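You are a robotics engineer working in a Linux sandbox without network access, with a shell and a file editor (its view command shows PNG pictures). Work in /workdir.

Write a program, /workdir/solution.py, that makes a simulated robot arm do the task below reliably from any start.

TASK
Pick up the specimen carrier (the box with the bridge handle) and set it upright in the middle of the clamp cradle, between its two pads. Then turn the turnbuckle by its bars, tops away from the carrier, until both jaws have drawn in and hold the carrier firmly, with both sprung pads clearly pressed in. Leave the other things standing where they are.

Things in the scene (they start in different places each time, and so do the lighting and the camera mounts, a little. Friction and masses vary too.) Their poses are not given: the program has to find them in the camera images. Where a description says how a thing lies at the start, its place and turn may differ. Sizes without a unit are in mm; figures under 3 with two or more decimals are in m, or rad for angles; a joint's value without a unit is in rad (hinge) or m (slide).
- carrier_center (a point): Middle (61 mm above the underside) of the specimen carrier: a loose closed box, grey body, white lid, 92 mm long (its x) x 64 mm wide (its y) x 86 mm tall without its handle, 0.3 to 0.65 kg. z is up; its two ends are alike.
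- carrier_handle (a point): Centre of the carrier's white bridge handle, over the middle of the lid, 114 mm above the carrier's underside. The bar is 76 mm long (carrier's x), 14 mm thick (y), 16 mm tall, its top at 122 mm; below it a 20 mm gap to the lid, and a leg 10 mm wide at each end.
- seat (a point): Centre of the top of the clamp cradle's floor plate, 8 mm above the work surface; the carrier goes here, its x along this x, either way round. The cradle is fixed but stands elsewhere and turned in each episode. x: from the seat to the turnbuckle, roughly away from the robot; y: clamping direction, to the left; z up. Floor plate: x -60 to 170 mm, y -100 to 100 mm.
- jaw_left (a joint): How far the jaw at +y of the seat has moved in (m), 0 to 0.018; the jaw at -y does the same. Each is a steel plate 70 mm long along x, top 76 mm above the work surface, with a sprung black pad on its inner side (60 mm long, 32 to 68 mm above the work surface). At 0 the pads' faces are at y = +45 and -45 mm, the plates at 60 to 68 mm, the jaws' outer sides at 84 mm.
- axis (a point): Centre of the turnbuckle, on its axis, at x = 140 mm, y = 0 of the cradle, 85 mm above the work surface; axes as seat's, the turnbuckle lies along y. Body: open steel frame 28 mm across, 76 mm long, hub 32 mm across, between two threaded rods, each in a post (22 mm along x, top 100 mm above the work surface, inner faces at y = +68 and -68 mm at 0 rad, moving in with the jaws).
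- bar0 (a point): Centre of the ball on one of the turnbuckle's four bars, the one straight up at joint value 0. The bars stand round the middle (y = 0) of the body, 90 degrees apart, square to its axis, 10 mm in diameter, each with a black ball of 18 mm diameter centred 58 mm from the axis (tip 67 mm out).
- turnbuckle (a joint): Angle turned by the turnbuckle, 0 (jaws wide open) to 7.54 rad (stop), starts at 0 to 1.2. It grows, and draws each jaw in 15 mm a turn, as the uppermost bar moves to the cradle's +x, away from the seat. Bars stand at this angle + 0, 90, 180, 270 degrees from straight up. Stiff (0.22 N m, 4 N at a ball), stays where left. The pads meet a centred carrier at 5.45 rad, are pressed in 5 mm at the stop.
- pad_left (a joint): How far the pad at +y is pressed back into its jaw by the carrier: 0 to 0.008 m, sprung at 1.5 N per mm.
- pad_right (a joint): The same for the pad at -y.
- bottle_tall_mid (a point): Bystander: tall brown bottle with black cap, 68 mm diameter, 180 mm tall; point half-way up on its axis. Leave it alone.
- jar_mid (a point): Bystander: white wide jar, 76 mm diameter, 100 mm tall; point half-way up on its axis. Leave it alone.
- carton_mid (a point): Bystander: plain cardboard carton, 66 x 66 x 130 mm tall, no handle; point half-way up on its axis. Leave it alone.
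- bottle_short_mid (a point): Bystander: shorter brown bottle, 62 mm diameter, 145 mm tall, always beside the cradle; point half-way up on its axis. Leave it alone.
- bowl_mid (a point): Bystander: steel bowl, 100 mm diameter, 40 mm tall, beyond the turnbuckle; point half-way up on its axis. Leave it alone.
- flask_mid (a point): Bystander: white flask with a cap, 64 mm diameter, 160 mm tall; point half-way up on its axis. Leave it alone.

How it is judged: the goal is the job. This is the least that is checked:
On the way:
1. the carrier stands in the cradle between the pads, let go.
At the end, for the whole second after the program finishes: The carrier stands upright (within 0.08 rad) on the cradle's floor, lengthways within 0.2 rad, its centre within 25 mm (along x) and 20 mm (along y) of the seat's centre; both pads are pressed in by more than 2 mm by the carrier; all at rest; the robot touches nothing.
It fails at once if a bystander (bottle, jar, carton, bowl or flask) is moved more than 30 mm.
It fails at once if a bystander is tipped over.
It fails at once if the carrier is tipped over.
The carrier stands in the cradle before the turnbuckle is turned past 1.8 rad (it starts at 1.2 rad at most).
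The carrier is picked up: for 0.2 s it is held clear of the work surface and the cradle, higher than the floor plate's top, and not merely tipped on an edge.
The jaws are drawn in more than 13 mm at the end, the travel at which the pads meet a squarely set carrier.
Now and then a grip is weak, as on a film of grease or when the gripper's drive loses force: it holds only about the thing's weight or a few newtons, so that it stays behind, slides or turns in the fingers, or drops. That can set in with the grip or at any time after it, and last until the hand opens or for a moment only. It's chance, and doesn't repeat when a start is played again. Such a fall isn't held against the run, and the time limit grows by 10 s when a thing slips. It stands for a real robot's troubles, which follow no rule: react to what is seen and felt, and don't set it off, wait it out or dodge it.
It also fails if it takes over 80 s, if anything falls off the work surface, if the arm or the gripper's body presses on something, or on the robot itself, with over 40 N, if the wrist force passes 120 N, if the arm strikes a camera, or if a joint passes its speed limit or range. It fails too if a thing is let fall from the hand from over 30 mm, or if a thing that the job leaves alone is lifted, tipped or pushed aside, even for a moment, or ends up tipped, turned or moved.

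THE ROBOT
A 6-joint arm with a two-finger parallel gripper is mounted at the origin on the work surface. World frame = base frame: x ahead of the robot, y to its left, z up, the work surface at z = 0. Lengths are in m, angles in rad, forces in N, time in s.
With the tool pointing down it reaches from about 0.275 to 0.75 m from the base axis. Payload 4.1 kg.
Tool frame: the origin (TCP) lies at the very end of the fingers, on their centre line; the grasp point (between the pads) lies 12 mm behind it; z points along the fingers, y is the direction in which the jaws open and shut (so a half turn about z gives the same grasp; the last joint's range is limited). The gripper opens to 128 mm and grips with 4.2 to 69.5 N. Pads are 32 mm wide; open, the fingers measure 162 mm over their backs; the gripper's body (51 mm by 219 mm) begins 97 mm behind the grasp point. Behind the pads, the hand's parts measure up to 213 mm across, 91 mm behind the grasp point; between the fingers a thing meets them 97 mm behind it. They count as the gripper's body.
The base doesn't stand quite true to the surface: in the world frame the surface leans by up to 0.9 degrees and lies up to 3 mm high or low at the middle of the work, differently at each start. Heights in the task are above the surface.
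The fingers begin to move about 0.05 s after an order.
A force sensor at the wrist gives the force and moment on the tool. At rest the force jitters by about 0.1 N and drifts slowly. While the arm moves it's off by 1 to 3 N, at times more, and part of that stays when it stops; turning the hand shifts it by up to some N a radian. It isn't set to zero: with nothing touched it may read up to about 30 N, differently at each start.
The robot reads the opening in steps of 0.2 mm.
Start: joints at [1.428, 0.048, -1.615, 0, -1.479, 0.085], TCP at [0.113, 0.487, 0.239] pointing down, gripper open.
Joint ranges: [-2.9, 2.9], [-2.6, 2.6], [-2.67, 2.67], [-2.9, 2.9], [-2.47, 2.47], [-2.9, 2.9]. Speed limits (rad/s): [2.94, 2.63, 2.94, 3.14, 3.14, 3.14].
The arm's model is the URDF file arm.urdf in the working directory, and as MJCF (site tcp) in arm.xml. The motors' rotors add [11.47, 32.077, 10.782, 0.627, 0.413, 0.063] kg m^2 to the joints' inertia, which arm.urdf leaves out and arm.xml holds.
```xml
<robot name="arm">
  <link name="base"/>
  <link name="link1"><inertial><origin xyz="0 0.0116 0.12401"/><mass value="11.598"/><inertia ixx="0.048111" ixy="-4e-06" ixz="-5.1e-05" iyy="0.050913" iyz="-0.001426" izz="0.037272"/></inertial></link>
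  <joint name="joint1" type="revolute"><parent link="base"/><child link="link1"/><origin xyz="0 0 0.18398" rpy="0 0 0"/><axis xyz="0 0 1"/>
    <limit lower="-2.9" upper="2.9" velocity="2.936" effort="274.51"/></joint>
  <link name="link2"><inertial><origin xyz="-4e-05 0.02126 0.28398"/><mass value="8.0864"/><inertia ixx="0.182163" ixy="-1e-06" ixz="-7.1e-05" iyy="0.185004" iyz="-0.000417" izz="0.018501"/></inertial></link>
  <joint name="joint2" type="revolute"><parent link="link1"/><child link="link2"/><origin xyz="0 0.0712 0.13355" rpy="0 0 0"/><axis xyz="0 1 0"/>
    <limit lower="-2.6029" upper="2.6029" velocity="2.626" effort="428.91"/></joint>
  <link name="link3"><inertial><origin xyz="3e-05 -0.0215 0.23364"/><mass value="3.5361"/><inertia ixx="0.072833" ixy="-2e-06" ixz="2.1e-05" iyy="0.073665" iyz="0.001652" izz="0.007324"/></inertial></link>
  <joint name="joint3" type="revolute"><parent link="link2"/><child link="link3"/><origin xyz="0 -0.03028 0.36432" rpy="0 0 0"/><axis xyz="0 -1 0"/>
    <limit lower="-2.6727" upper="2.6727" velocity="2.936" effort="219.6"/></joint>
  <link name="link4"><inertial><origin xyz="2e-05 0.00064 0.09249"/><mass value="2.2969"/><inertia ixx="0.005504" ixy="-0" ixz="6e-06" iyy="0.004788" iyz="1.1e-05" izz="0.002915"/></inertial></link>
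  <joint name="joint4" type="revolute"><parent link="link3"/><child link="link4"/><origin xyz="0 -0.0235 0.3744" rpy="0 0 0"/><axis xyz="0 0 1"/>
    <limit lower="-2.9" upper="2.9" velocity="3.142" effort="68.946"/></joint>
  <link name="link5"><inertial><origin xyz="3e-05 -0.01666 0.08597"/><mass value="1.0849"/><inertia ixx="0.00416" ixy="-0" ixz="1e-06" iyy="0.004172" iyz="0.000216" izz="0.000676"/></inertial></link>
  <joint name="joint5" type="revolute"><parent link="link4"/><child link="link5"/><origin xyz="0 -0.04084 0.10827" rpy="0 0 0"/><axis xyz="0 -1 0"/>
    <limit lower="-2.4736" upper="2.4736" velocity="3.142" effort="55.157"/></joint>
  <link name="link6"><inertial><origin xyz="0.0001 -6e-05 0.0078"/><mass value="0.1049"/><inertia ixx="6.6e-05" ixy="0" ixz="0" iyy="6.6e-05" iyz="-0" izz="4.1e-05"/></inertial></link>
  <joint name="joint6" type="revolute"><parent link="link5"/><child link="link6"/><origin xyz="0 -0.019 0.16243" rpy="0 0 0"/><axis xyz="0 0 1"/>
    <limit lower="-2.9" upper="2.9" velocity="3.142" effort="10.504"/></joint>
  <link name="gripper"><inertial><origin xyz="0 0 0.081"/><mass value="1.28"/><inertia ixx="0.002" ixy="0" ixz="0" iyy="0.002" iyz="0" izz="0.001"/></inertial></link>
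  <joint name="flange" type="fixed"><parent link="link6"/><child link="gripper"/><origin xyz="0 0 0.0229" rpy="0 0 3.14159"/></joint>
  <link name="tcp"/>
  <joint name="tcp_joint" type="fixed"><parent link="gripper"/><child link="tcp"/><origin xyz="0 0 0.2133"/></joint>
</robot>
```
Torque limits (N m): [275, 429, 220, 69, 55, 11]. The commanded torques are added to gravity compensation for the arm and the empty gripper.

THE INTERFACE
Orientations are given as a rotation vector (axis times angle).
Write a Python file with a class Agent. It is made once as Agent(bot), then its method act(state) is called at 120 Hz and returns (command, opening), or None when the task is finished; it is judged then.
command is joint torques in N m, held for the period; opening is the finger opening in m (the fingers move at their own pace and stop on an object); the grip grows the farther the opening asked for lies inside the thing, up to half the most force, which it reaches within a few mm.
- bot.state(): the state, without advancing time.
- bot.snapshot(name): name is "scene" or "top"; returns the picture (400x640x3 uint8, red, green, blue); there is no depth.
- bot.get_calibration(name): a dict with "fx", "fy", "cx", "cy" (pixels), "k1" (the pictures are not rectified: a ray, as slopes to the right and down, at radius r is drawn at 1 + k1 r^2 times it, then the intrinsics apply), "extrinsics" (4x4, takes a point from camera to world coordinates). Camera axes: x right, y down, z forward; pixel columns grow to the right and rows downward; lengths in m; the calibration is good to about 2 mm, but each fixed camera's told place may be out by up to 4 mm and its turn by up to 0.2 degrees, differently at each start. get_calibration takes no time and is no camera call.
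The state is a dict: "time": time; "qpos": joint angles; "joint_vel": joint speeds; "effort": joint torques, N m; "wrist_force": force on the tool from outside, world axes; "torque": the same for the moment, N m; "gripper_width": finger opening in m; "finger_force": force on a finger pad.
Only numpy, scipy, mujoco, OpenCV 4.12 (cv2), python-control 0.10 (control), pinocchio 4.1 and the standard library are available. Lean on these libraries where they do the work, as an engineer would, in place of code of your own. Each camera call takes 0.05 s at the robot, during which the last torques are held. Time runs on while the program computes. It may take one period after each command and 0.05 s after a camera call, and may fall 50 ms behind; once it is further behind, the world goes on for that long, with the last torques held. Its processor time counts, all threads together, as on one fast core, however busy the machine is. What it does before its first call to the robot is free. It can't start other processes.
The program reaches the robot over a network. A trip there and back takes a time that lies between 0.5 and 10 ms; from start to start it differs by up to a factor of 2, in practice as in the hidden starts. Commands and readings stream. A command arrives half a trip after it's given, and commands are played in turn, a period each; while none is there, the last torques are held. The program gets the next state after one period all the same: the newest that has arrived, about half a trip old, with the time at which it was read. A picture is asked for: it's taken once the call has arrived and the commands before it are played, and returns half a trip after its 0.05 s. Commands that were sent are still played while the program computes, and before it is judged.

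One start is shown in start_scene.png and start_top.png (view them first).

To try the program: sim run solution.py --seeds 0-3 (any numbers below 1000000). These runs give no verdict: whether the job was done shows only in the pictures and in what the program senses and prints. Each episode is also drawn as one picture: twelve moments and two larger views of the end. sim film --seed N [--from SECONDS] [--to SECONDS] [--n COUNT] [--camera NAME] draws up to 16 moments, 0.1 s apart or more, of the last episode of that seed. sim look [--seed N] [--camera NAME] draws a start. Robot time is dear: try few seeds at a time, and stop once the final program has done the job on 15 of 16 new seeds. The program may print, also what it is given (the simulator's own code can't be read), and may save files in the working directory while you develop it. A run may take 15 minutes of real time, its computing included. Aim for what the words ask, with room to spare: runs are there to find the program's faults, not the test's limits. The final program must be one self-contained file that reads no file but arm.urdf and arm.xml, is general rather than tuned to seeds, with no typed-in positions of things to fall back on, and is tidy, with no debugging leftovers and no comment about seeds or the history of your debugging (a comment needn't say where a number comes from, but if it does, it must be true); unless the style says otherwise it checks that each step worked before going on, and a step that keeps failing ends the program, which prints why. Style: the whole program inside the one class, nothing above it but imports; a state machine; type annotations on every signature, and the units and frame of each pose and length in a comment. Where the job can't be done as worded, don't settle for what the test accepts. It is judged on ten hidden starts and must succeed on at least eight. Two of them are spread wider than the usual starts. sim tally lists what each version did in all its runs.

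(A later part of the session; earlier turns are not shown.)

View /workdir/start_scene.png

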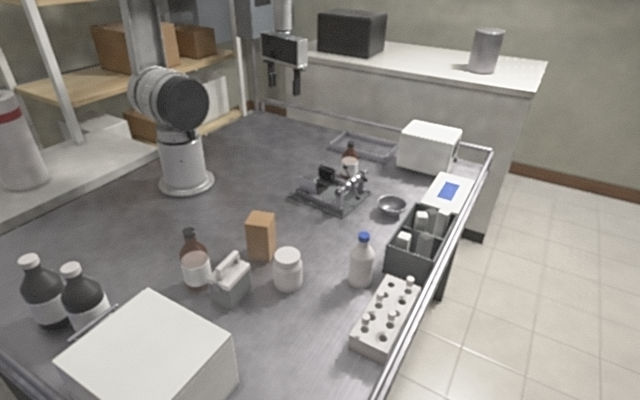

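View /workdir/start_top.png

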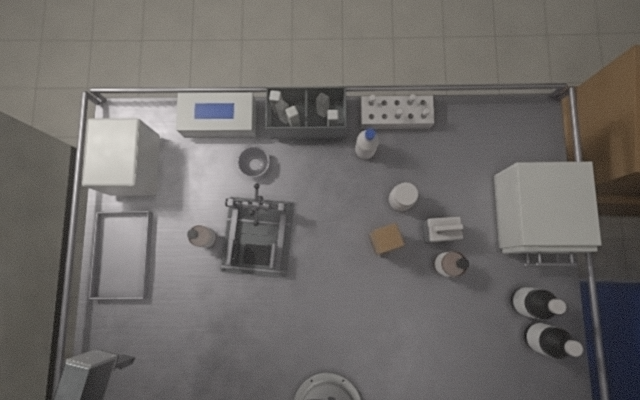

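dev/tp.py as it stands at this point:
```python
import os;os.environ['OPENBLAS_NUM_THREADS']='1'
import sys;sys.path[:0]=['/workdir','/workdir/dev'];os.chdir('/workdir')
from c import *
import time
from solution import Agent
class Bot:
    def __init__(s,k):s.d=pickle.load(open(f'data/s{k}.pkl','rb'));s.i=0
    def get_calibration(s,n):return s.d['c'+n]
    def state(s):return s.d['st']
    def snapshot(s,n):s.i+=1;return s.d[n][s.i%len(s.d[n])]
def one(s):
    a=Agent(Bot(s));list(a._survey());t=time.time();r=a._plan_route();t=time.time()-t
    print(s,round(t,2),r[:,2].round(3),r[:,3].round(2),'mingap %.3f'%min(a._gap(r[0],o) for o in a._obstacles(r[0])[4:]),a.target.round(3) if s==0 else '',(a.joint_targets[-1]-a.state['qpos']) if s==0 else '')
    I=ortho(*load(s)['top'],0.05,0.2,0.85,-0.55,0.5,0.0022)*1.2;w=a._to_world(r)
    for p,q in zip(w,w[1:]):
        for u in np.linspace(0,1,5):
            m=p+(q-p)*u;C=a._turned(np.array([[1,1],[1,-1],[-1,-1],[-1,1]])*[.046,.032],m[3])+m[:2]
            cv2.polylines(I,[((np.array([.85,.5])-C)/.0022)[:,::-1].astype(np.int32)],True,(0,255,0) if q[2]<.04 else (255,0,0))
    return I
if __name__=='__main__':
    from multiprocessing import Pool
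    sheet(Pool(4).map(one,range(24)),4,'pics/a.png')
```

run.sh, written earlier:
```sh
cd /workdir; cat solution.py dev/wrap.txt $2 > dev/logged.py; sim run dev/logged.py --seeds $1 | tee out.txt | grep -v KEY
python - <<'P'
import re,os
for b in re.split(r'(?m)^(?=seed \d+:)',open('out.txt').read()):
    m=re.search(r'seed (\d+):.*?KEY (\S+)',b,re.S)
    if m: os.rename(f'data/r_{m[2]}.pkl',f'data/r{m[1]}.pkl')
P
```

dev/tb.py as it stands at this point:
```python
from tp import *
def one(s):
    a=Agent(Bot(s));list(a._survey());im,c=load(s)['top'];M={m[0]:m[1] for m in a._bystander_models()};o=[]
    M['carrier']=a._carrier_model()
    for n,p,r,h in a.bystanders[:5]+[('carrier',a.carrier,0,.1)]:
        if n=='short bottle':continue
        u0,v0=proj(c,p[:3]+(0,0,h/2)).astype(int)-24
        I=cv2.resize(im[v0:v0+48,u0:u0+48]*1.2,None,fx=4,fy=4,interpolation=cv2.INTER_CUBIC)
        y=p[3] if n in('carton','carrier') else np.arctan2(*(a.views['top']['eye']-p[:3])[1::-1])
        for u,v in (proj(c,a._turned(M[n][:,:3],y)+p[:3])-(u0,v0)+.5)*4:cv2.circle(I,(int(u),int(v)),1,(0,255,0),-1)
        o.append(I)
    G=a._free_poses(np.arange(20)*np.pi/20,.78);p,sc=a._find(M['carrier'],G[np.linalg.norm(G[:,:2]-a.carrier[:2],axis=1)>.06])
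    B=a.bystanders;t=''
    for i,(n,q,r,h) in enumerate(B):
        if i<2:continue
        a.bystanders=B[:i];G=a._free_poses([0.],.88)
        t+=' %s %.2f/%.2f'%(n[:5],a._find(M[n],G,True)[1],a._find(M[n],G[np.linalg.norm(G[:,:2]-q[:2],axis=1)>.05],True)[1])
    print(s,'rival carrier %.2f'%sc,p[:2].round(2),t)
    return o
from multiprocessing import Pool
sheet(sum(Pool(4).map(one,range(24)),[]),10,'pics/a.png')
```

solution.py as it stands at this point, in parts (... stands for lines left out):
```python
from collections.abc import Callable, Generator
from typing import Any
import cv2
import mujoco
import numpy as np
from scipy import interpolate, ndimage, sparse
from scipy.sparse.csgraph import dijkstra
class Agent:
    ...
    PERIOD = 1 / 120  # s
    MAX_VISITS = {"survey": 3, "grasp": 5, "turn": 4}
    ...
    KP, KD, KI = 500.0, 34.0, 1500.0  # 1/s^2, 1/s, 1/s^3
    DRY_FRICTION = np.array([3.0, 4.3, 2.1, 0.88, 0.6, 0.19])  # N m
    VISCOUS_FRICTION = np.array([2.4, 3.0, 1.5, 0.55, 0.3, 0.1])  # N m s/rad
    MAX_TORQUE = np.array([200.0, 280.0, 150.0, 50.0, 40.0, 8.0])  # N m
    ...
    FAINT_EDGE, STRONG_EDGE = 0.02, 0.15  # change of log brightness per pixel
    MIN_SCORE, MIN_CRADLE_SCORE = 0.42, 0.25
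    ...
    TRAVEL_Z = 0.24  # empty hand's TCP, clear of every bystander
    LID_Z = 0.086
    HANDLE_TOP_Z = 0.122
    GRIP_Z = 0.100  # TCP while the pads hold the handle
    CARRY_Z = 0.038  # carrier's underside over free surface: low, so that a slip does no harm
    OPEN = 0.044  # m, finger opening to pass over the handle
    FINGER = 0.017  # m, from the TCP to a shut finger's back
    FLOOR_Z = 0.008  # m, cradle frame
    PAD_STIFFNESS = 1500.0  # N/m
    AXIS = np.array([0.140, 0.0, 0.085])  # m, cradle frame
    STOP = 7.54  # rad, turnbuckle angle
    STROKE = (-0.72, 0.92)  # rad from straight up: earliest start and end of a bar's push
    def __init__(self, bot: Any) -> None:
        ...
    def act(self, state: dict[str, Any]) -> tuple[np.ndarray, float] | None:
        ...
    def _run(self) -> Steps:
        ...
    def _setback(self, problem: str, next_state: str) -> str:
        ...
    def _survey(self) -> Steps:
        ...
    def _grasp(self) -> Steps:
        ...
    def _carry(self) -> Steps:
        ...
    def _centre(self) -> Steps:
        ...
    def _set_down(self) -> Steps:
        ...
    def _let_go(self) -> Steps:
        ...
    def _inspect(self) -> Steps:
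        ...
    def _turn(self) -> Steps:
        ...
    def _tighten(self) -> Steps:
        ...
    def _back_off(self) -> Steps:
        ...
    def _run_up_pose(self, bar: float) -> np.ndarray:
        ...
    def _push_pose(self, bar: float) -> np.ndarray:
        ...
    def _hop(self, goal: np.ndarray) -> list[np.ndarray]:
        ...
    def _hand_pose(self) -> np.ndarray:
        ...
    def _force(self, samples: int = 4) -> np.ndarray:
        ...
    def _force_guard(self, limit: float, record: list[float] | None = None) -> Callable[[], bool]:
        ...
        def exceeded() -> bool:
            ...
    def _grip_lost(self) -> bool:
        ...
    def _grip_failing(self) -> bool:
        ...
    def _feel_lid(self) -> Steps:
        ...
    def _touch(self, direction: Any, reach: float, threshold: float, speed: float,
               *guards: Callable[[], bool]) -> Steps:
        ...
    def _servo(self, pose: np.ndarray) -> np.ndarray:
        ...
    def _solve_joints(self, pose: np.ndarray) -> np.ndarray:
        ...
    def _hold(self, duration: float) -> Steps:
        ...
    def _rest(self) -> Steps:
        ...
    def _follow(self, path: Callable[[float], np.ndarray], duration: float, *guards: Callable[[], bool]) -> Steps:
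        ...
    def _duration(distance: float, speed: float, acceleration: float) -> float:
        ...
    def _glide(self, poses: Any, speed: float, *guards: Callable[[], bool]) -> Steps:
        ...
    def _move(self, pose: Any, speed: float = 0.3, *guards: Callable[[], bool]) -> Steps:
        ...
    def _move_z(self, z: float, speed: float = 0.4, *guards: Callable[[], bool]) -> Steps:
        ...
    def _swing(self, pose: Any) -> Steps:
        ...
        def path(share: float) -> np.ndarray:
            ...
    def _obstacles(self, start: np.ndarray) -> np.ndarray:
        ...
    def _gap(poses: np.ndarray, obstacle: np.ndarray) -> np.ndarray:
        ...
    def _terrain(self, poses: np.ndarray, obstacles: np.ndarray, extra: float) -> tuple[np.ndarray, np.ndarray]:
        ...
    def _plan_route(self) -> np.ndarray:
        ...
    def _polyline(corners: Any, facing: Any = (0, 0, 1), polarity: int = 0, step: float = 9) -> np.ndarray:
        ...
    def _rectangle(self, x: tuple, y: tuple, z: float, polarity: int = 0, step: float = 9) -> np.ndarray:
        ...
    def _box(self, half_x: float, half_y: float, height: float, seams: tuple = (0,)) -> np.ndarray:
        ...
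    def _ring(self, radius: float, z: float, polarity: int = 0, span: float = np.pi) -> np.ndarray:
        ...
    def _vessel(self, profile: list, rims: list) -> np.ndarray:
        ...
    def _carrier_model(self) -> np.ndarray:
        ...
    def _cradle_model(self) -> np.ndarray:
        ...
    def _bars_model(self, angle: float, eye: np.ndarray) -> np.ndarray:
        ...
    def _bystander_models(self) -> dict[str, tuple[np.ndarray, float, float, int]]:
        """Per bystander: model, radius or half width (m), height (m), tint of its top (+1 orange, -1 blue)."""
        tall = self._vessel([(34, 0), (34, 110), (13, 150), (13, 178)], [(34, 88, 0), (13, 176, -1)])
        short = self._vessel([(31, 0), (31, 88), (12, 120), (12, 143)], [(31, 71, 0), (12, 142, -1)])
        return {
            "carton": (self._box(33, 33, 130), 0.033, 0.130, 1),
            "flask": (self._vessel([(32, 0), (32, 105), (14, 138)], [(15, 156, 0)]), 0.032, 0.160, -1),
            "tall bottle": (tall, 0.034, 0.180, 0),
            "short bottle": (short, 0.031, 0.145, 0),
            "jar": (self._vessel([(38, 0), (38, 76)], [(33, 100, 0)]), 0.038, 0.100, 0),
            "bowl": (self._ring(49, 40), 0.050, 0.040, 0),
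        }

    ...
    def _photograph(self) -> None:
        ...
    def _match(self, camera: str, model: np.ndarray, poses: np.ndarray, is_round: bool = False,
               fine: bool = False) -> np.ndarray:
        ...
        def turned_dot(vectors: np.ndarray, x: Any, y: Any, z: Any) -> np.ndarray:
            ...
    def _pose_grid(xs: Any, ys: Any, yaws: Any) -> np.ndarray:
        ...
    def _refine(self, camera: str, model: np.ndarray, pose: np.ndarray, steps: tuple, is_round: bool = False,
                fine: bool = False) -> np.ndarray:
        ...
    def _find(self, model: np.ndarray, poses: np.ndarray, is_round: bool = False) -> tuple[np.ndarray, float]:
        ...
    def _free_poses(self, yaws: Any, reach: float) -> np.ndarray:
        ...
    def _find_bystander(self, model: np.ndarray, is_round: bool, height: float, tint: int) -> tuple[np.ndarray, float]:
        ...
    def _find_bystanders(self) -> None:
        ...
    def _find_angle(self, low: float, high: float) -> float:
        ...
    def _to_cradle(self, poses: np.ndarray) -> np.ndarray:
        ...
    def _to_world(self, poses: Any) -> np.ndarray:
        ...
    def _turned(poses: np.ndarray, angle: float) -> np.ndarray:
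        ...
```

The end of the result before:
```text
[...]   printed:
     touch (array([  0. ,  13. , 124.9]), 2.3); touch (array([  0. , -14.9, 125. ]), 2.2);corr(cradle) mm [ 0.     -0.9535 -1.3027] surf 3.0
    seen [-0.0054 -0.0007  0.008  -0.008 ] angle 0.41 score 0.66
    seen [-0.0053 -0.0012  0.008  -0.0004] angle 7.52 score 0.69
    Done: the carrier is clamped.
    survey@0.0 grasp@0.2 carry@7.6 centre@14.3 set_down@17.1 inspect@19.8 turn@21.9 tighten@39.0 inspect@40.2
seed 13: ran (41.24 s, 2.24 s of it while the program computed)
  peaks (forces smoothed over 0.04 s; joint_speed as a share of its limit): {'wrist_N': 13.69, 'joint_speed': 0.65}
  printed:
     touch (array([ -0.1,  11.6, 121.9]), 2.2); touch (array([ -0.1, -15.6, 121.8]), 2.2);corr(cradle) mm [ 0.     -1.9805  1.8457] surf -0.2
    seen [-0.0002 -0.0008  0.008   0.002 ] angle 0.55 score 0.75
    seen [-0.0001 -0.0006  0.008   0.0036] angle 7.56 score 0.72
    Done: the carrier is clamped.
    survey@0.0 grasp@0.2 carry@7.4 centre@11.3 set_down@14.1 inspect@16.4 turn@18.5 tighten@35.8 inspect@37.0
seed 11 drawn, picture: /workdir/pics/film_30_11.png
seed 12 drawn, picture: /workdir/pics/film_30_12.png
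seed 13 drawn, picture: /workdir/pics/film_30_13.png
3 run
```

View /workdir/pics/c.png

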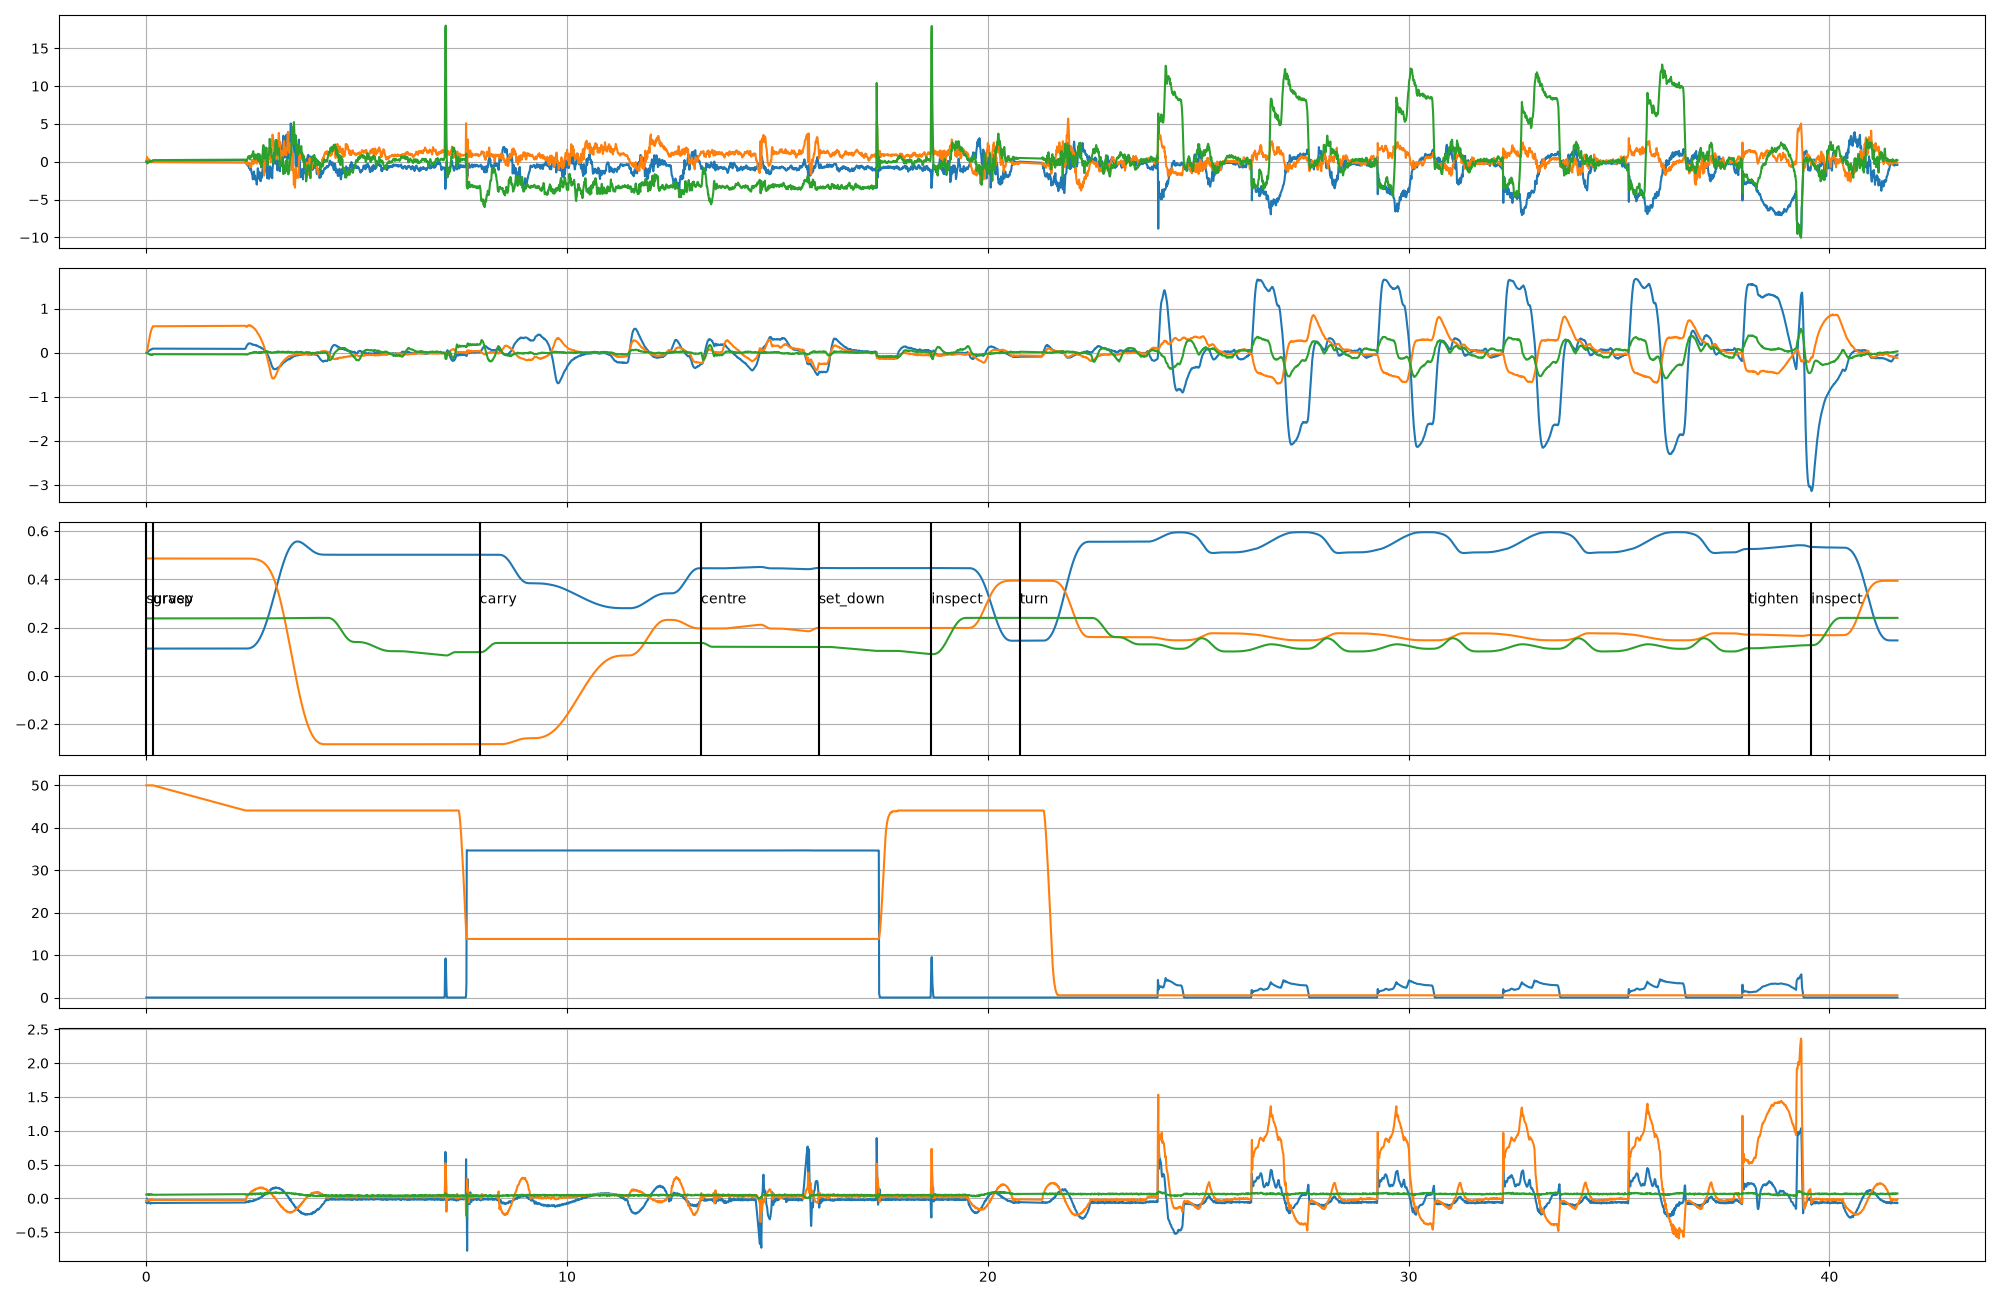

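```bash
cd /workdir; sed -i 's/(13, 150), (13, 178)\], \[(34, 88, 0), (13, 176, -1)/(14, 150), (14, 178)], [(34, 88, 0), (13, 178, -1)/; s/(31, 88), (12, 120), (12, 143)\], \[(31, 71, 0), (12, 142, -1)/(31, 92), (14, 122), (14, 143)], [(31, 71, 0), (13, 140, -1)/' solution.py; grep -n "_vessel(\[" solution.py
cat > dev/chk.py <<'E'
from tp import *
ims=[]
for s in sys.argv[1:]:
    d=pickle.load(open(f'data/r{s}.pkl','rb'));b=Bot(0);a=Agent(b);M=a._bystander_models();Q=[]
    for P in(d['P'][:6],d['P'][-6:]):
        for n in('top','scene'):b.d[n]=[i for m,i in P if m==n];b.d['c'+n]=d['c'][n]
        a._photograph();Q.append([a._refine('top',M[n][0],p,(.001,.001,.0005,.0005,.0002),n!='carton') for n,p,_,_ in d['by']])
    a.cradle=d['cradle'];H=np.array([l['hand'] for l in d['L'] if .01<l['gripper_width']<.017 and l['finger_force']>0]);g=[]
    for n,p,r,h in d['by']:
        k=H[H[:,2]-.105<h];g.append(a._gap(k,np.array([*p[:2],p[3],*((r,r,0) if n=='carton' else (0,0,r)),h])).min())
    ff=[l['finger_force'] for l in d['L'] if .01<l['gripper_width']<.017]
    print(s,len(d['by']),'shift mm',(1e3*np.linalg.norm(np.diff(Q,axis=0)[0][:,:2],axis=1)).round(1),'min gap %.0f'%(1e3*min(g)),'weak ticks',sum(f<30 for f in ff))
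    for n in('top','scene'):
        im=np.mean(b.d[n],0);u,v=proj(d['c'][n],a._to_world([.06,0,.05,0])[:3]).astype(int)
        ims.append(1.2*cv2.resize(im[v-60:v+60,u-60:u+60],None,fx=2,fy=2,interpolation=cv2.INTER_CUBIC))
sheet(ims,8,'pics/a.png')
E
bash dev/run.sh 15,16,18,20,7; python dev/chk.py 11 12 13 15 16 18 20 7
```

View /workdir/pics/film_30_11.png

```text
620:        tall = self._vessel([(34, 0), (34, 110), (14, 150), (14, 178)], [(34, 88, 0), (13, 178, -1)])
621:        short = self._vessel([(31, 0), (31, 92), (14, 122), (14, 143)], [(31, 71, 0), (13, 140, -1)])
624:            "flask": (self._vessel([(32, 0), (32, 105), (14, 138)], [(15, 156, 0)]), 0.032, 0.160, -1),
627:            "jar": (self._vessel([(38, 0), (38, 76)], [(33, 100, 0)]), 0.038, 0.100, 0),
seed 15: ran (47.01 s, 2.7 s of it while the program computed)
  peaks (forces smoothed over 0.04 s; joint_speed as a share of its limit): {'wrist_N': 13.38, 'joint_speed': 0.65}
  printed:
     touch (array([ -0.1,  11. , 114.5]), 2.3); touch (array([ -0.1, -15.7, 114.5]), 2.3);corr(cradle) mm [ 0.     -2.344  -1.8694] surf -7.5
    seen [ 0.004  -0.0018  0.008   0.0024] angle 0.51 score 0.78
    seen [ 0.004  -0.0018  0.008   0.0024] angle 7.52 score 0.78
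    Done: the carrier is clamped.
    survey@0.0 grasp@0.2 carry@8.7 centre@17.3 set_down@20.0 inspect@22.1 turn@24.2 tighten@41.5 inspect@42.9
seed 16: ran (42.94 s, 2.28 s of it while the program computed)
  peaks (forces smoothed over 0.04 s; joint_speed as a share of its limit): {'wrist_N': 13.6, 'joint_speed': 0.64}
  printed:
     touch (array([ -0.1,  15.5, 126.7]), 2.3); touch (array([ -0.1, -11.8, 126.6]), 2.3);corr(cradle) mm [0.     1.873  2.8436] surf 4.6
    seen [ 0.0026 -0.0004  0.008   0.0048] angle 0.41 score 0.79
    seen [ 0.0027 -0.0002  0.008   0.0064] angle 7.56 score 0.79
    Done: the carrier is clamped.
    survey@0.0 grasp@0.2 carry@7.5 centre@11.9 set_down@14.6 inspect@17.2 turn@19.3 tighten@36.9 inspect@38.4
seed 18: ran (41.95 s, 2.48 s of it while the program computed)
  peaks (forces smoothed over 0.04 s; joint_speed as a share of its limit): {'wrist_N': 13.11, 'joint_speed': 0.62}
  printed:
     touch (array([  0.1,  11.1, 123.6]), 2.2); touch (array([  0.2, -13.4, 123.7]), 2.2);corr(cradle) mm [ 0.     -1.1477  0.7523] surf 1.6
    seen [ 0.0011  0.0002  0.008  -0.0024] angle 1.14 score 0.68
    seen [0.0015 0.     0.008  0.    ] angle 7.52 score 0.67
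    Done: the carrier is clamped.
    survey@0.0 grasp@0.2 carry@7.8 centre@14.3 set_down@16.9 inspect@19.4 turn@21.5 tighten@36.8 inspect@38.0
seed 20: ran (46.38 s, 2.4 s of it while the program computed)
  peaks (forces smoothed over 0.04 s; joint_speed as a share of its limit): {'wrist_N': 13.29, 'joint_speed': 0.65}
  printed:
     touch (array([ -0.1,  16.8, 125.9]), 2.3); touch (array([  0.1, -10.8, 125.8]), 2.3);corr(cradle) mm [ 0.      3.0121 -0.1183] surf 3.9
    seen [-0.0048 -0.      0.008   0.0116] angle 0.48 score 0.79
    seen [-0.0048 -0.      0.008   0.0092] angle 7.56 score 0.80
    Done: the carrier is clamped.
    survey@0.0 grasp@0.2 carry@7.8 centre@15.8 set_down@18.6 inspect@21.3 turn@23.4 tighten@40.8 inspect@42.1
seed 7: ran (40.9 s, 2.38 s of it while the program computed)
  peaks (forces smoothed over 0.04 s; joint_speed as a share of its limit): {'wrist_N': 13.02, 'joint_speed': 0.64}
  printed:
     touch (array([ -0.3,  14. , 122.9]), 2.3); touch (array([  0.2, -10.4, 123. ]), 2.4);corr(cradle) mm [0.     1.815  1.5068] surf 0.9
    seen [ 0.0003 -0.0012  0.008   0.0056] angle 1.04 score 0.72
    seen [ 0.0004 -0.0008  0.008   0.0016] angle 7.52 score 0.71
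    Done: the carrier is clamped.
    survey@0.0 grasp@0.2 carry@7.4 centre@12.9 set_down@15.4 inspect@17.9 turn@19.9 tighten@35.6 inspect@36.9
seed 7 drawn, picture: /workdir/pics/film_35_7.png
seed 15 drawn, picture: /workdir/pics/film_35_15.png
seed 16 drawn, picture: /workdir/pics/film_35_16.png
seed 18 drawn, picture: /workdir/pics/film_35_18.png
seed 20 drawn, picture: /workdir/pics/film_35_20.png
5 run
11 6 shift mm [0.5 0.  0.4 0.  0.  0.1] min gap 26 weak ticks 10
12 6 shift mm [0.  0.2 0.7 0.5 0.8 0. ] min gap 21 weak ticks 10
13 6 shift mm [0.  0.6 0.3 1.1 5.  0.9] min gap 60 weak ticks 10
15 6 shift mm [1.  0.4 0.2 0.9 0.  0.8] min gap 20 weak ticks 10
16 6 shift mm [0.9 0.3 0.7 0.6 1.1 0.7] min gap 20 weak ticks 10
18 6 shift mm [1.8 0.2 1.5 1.8 0.1 0.1] min gap 20 weak ticks 10
20 6 shift mm [0.4 0.3 0.  2.5 1.  0.9] min gap 21 weak ticks 10
7 6 shift mm [0.5 0.4 0.1 0.  0.7 0.7] min gap 31 weak ticks 10
```

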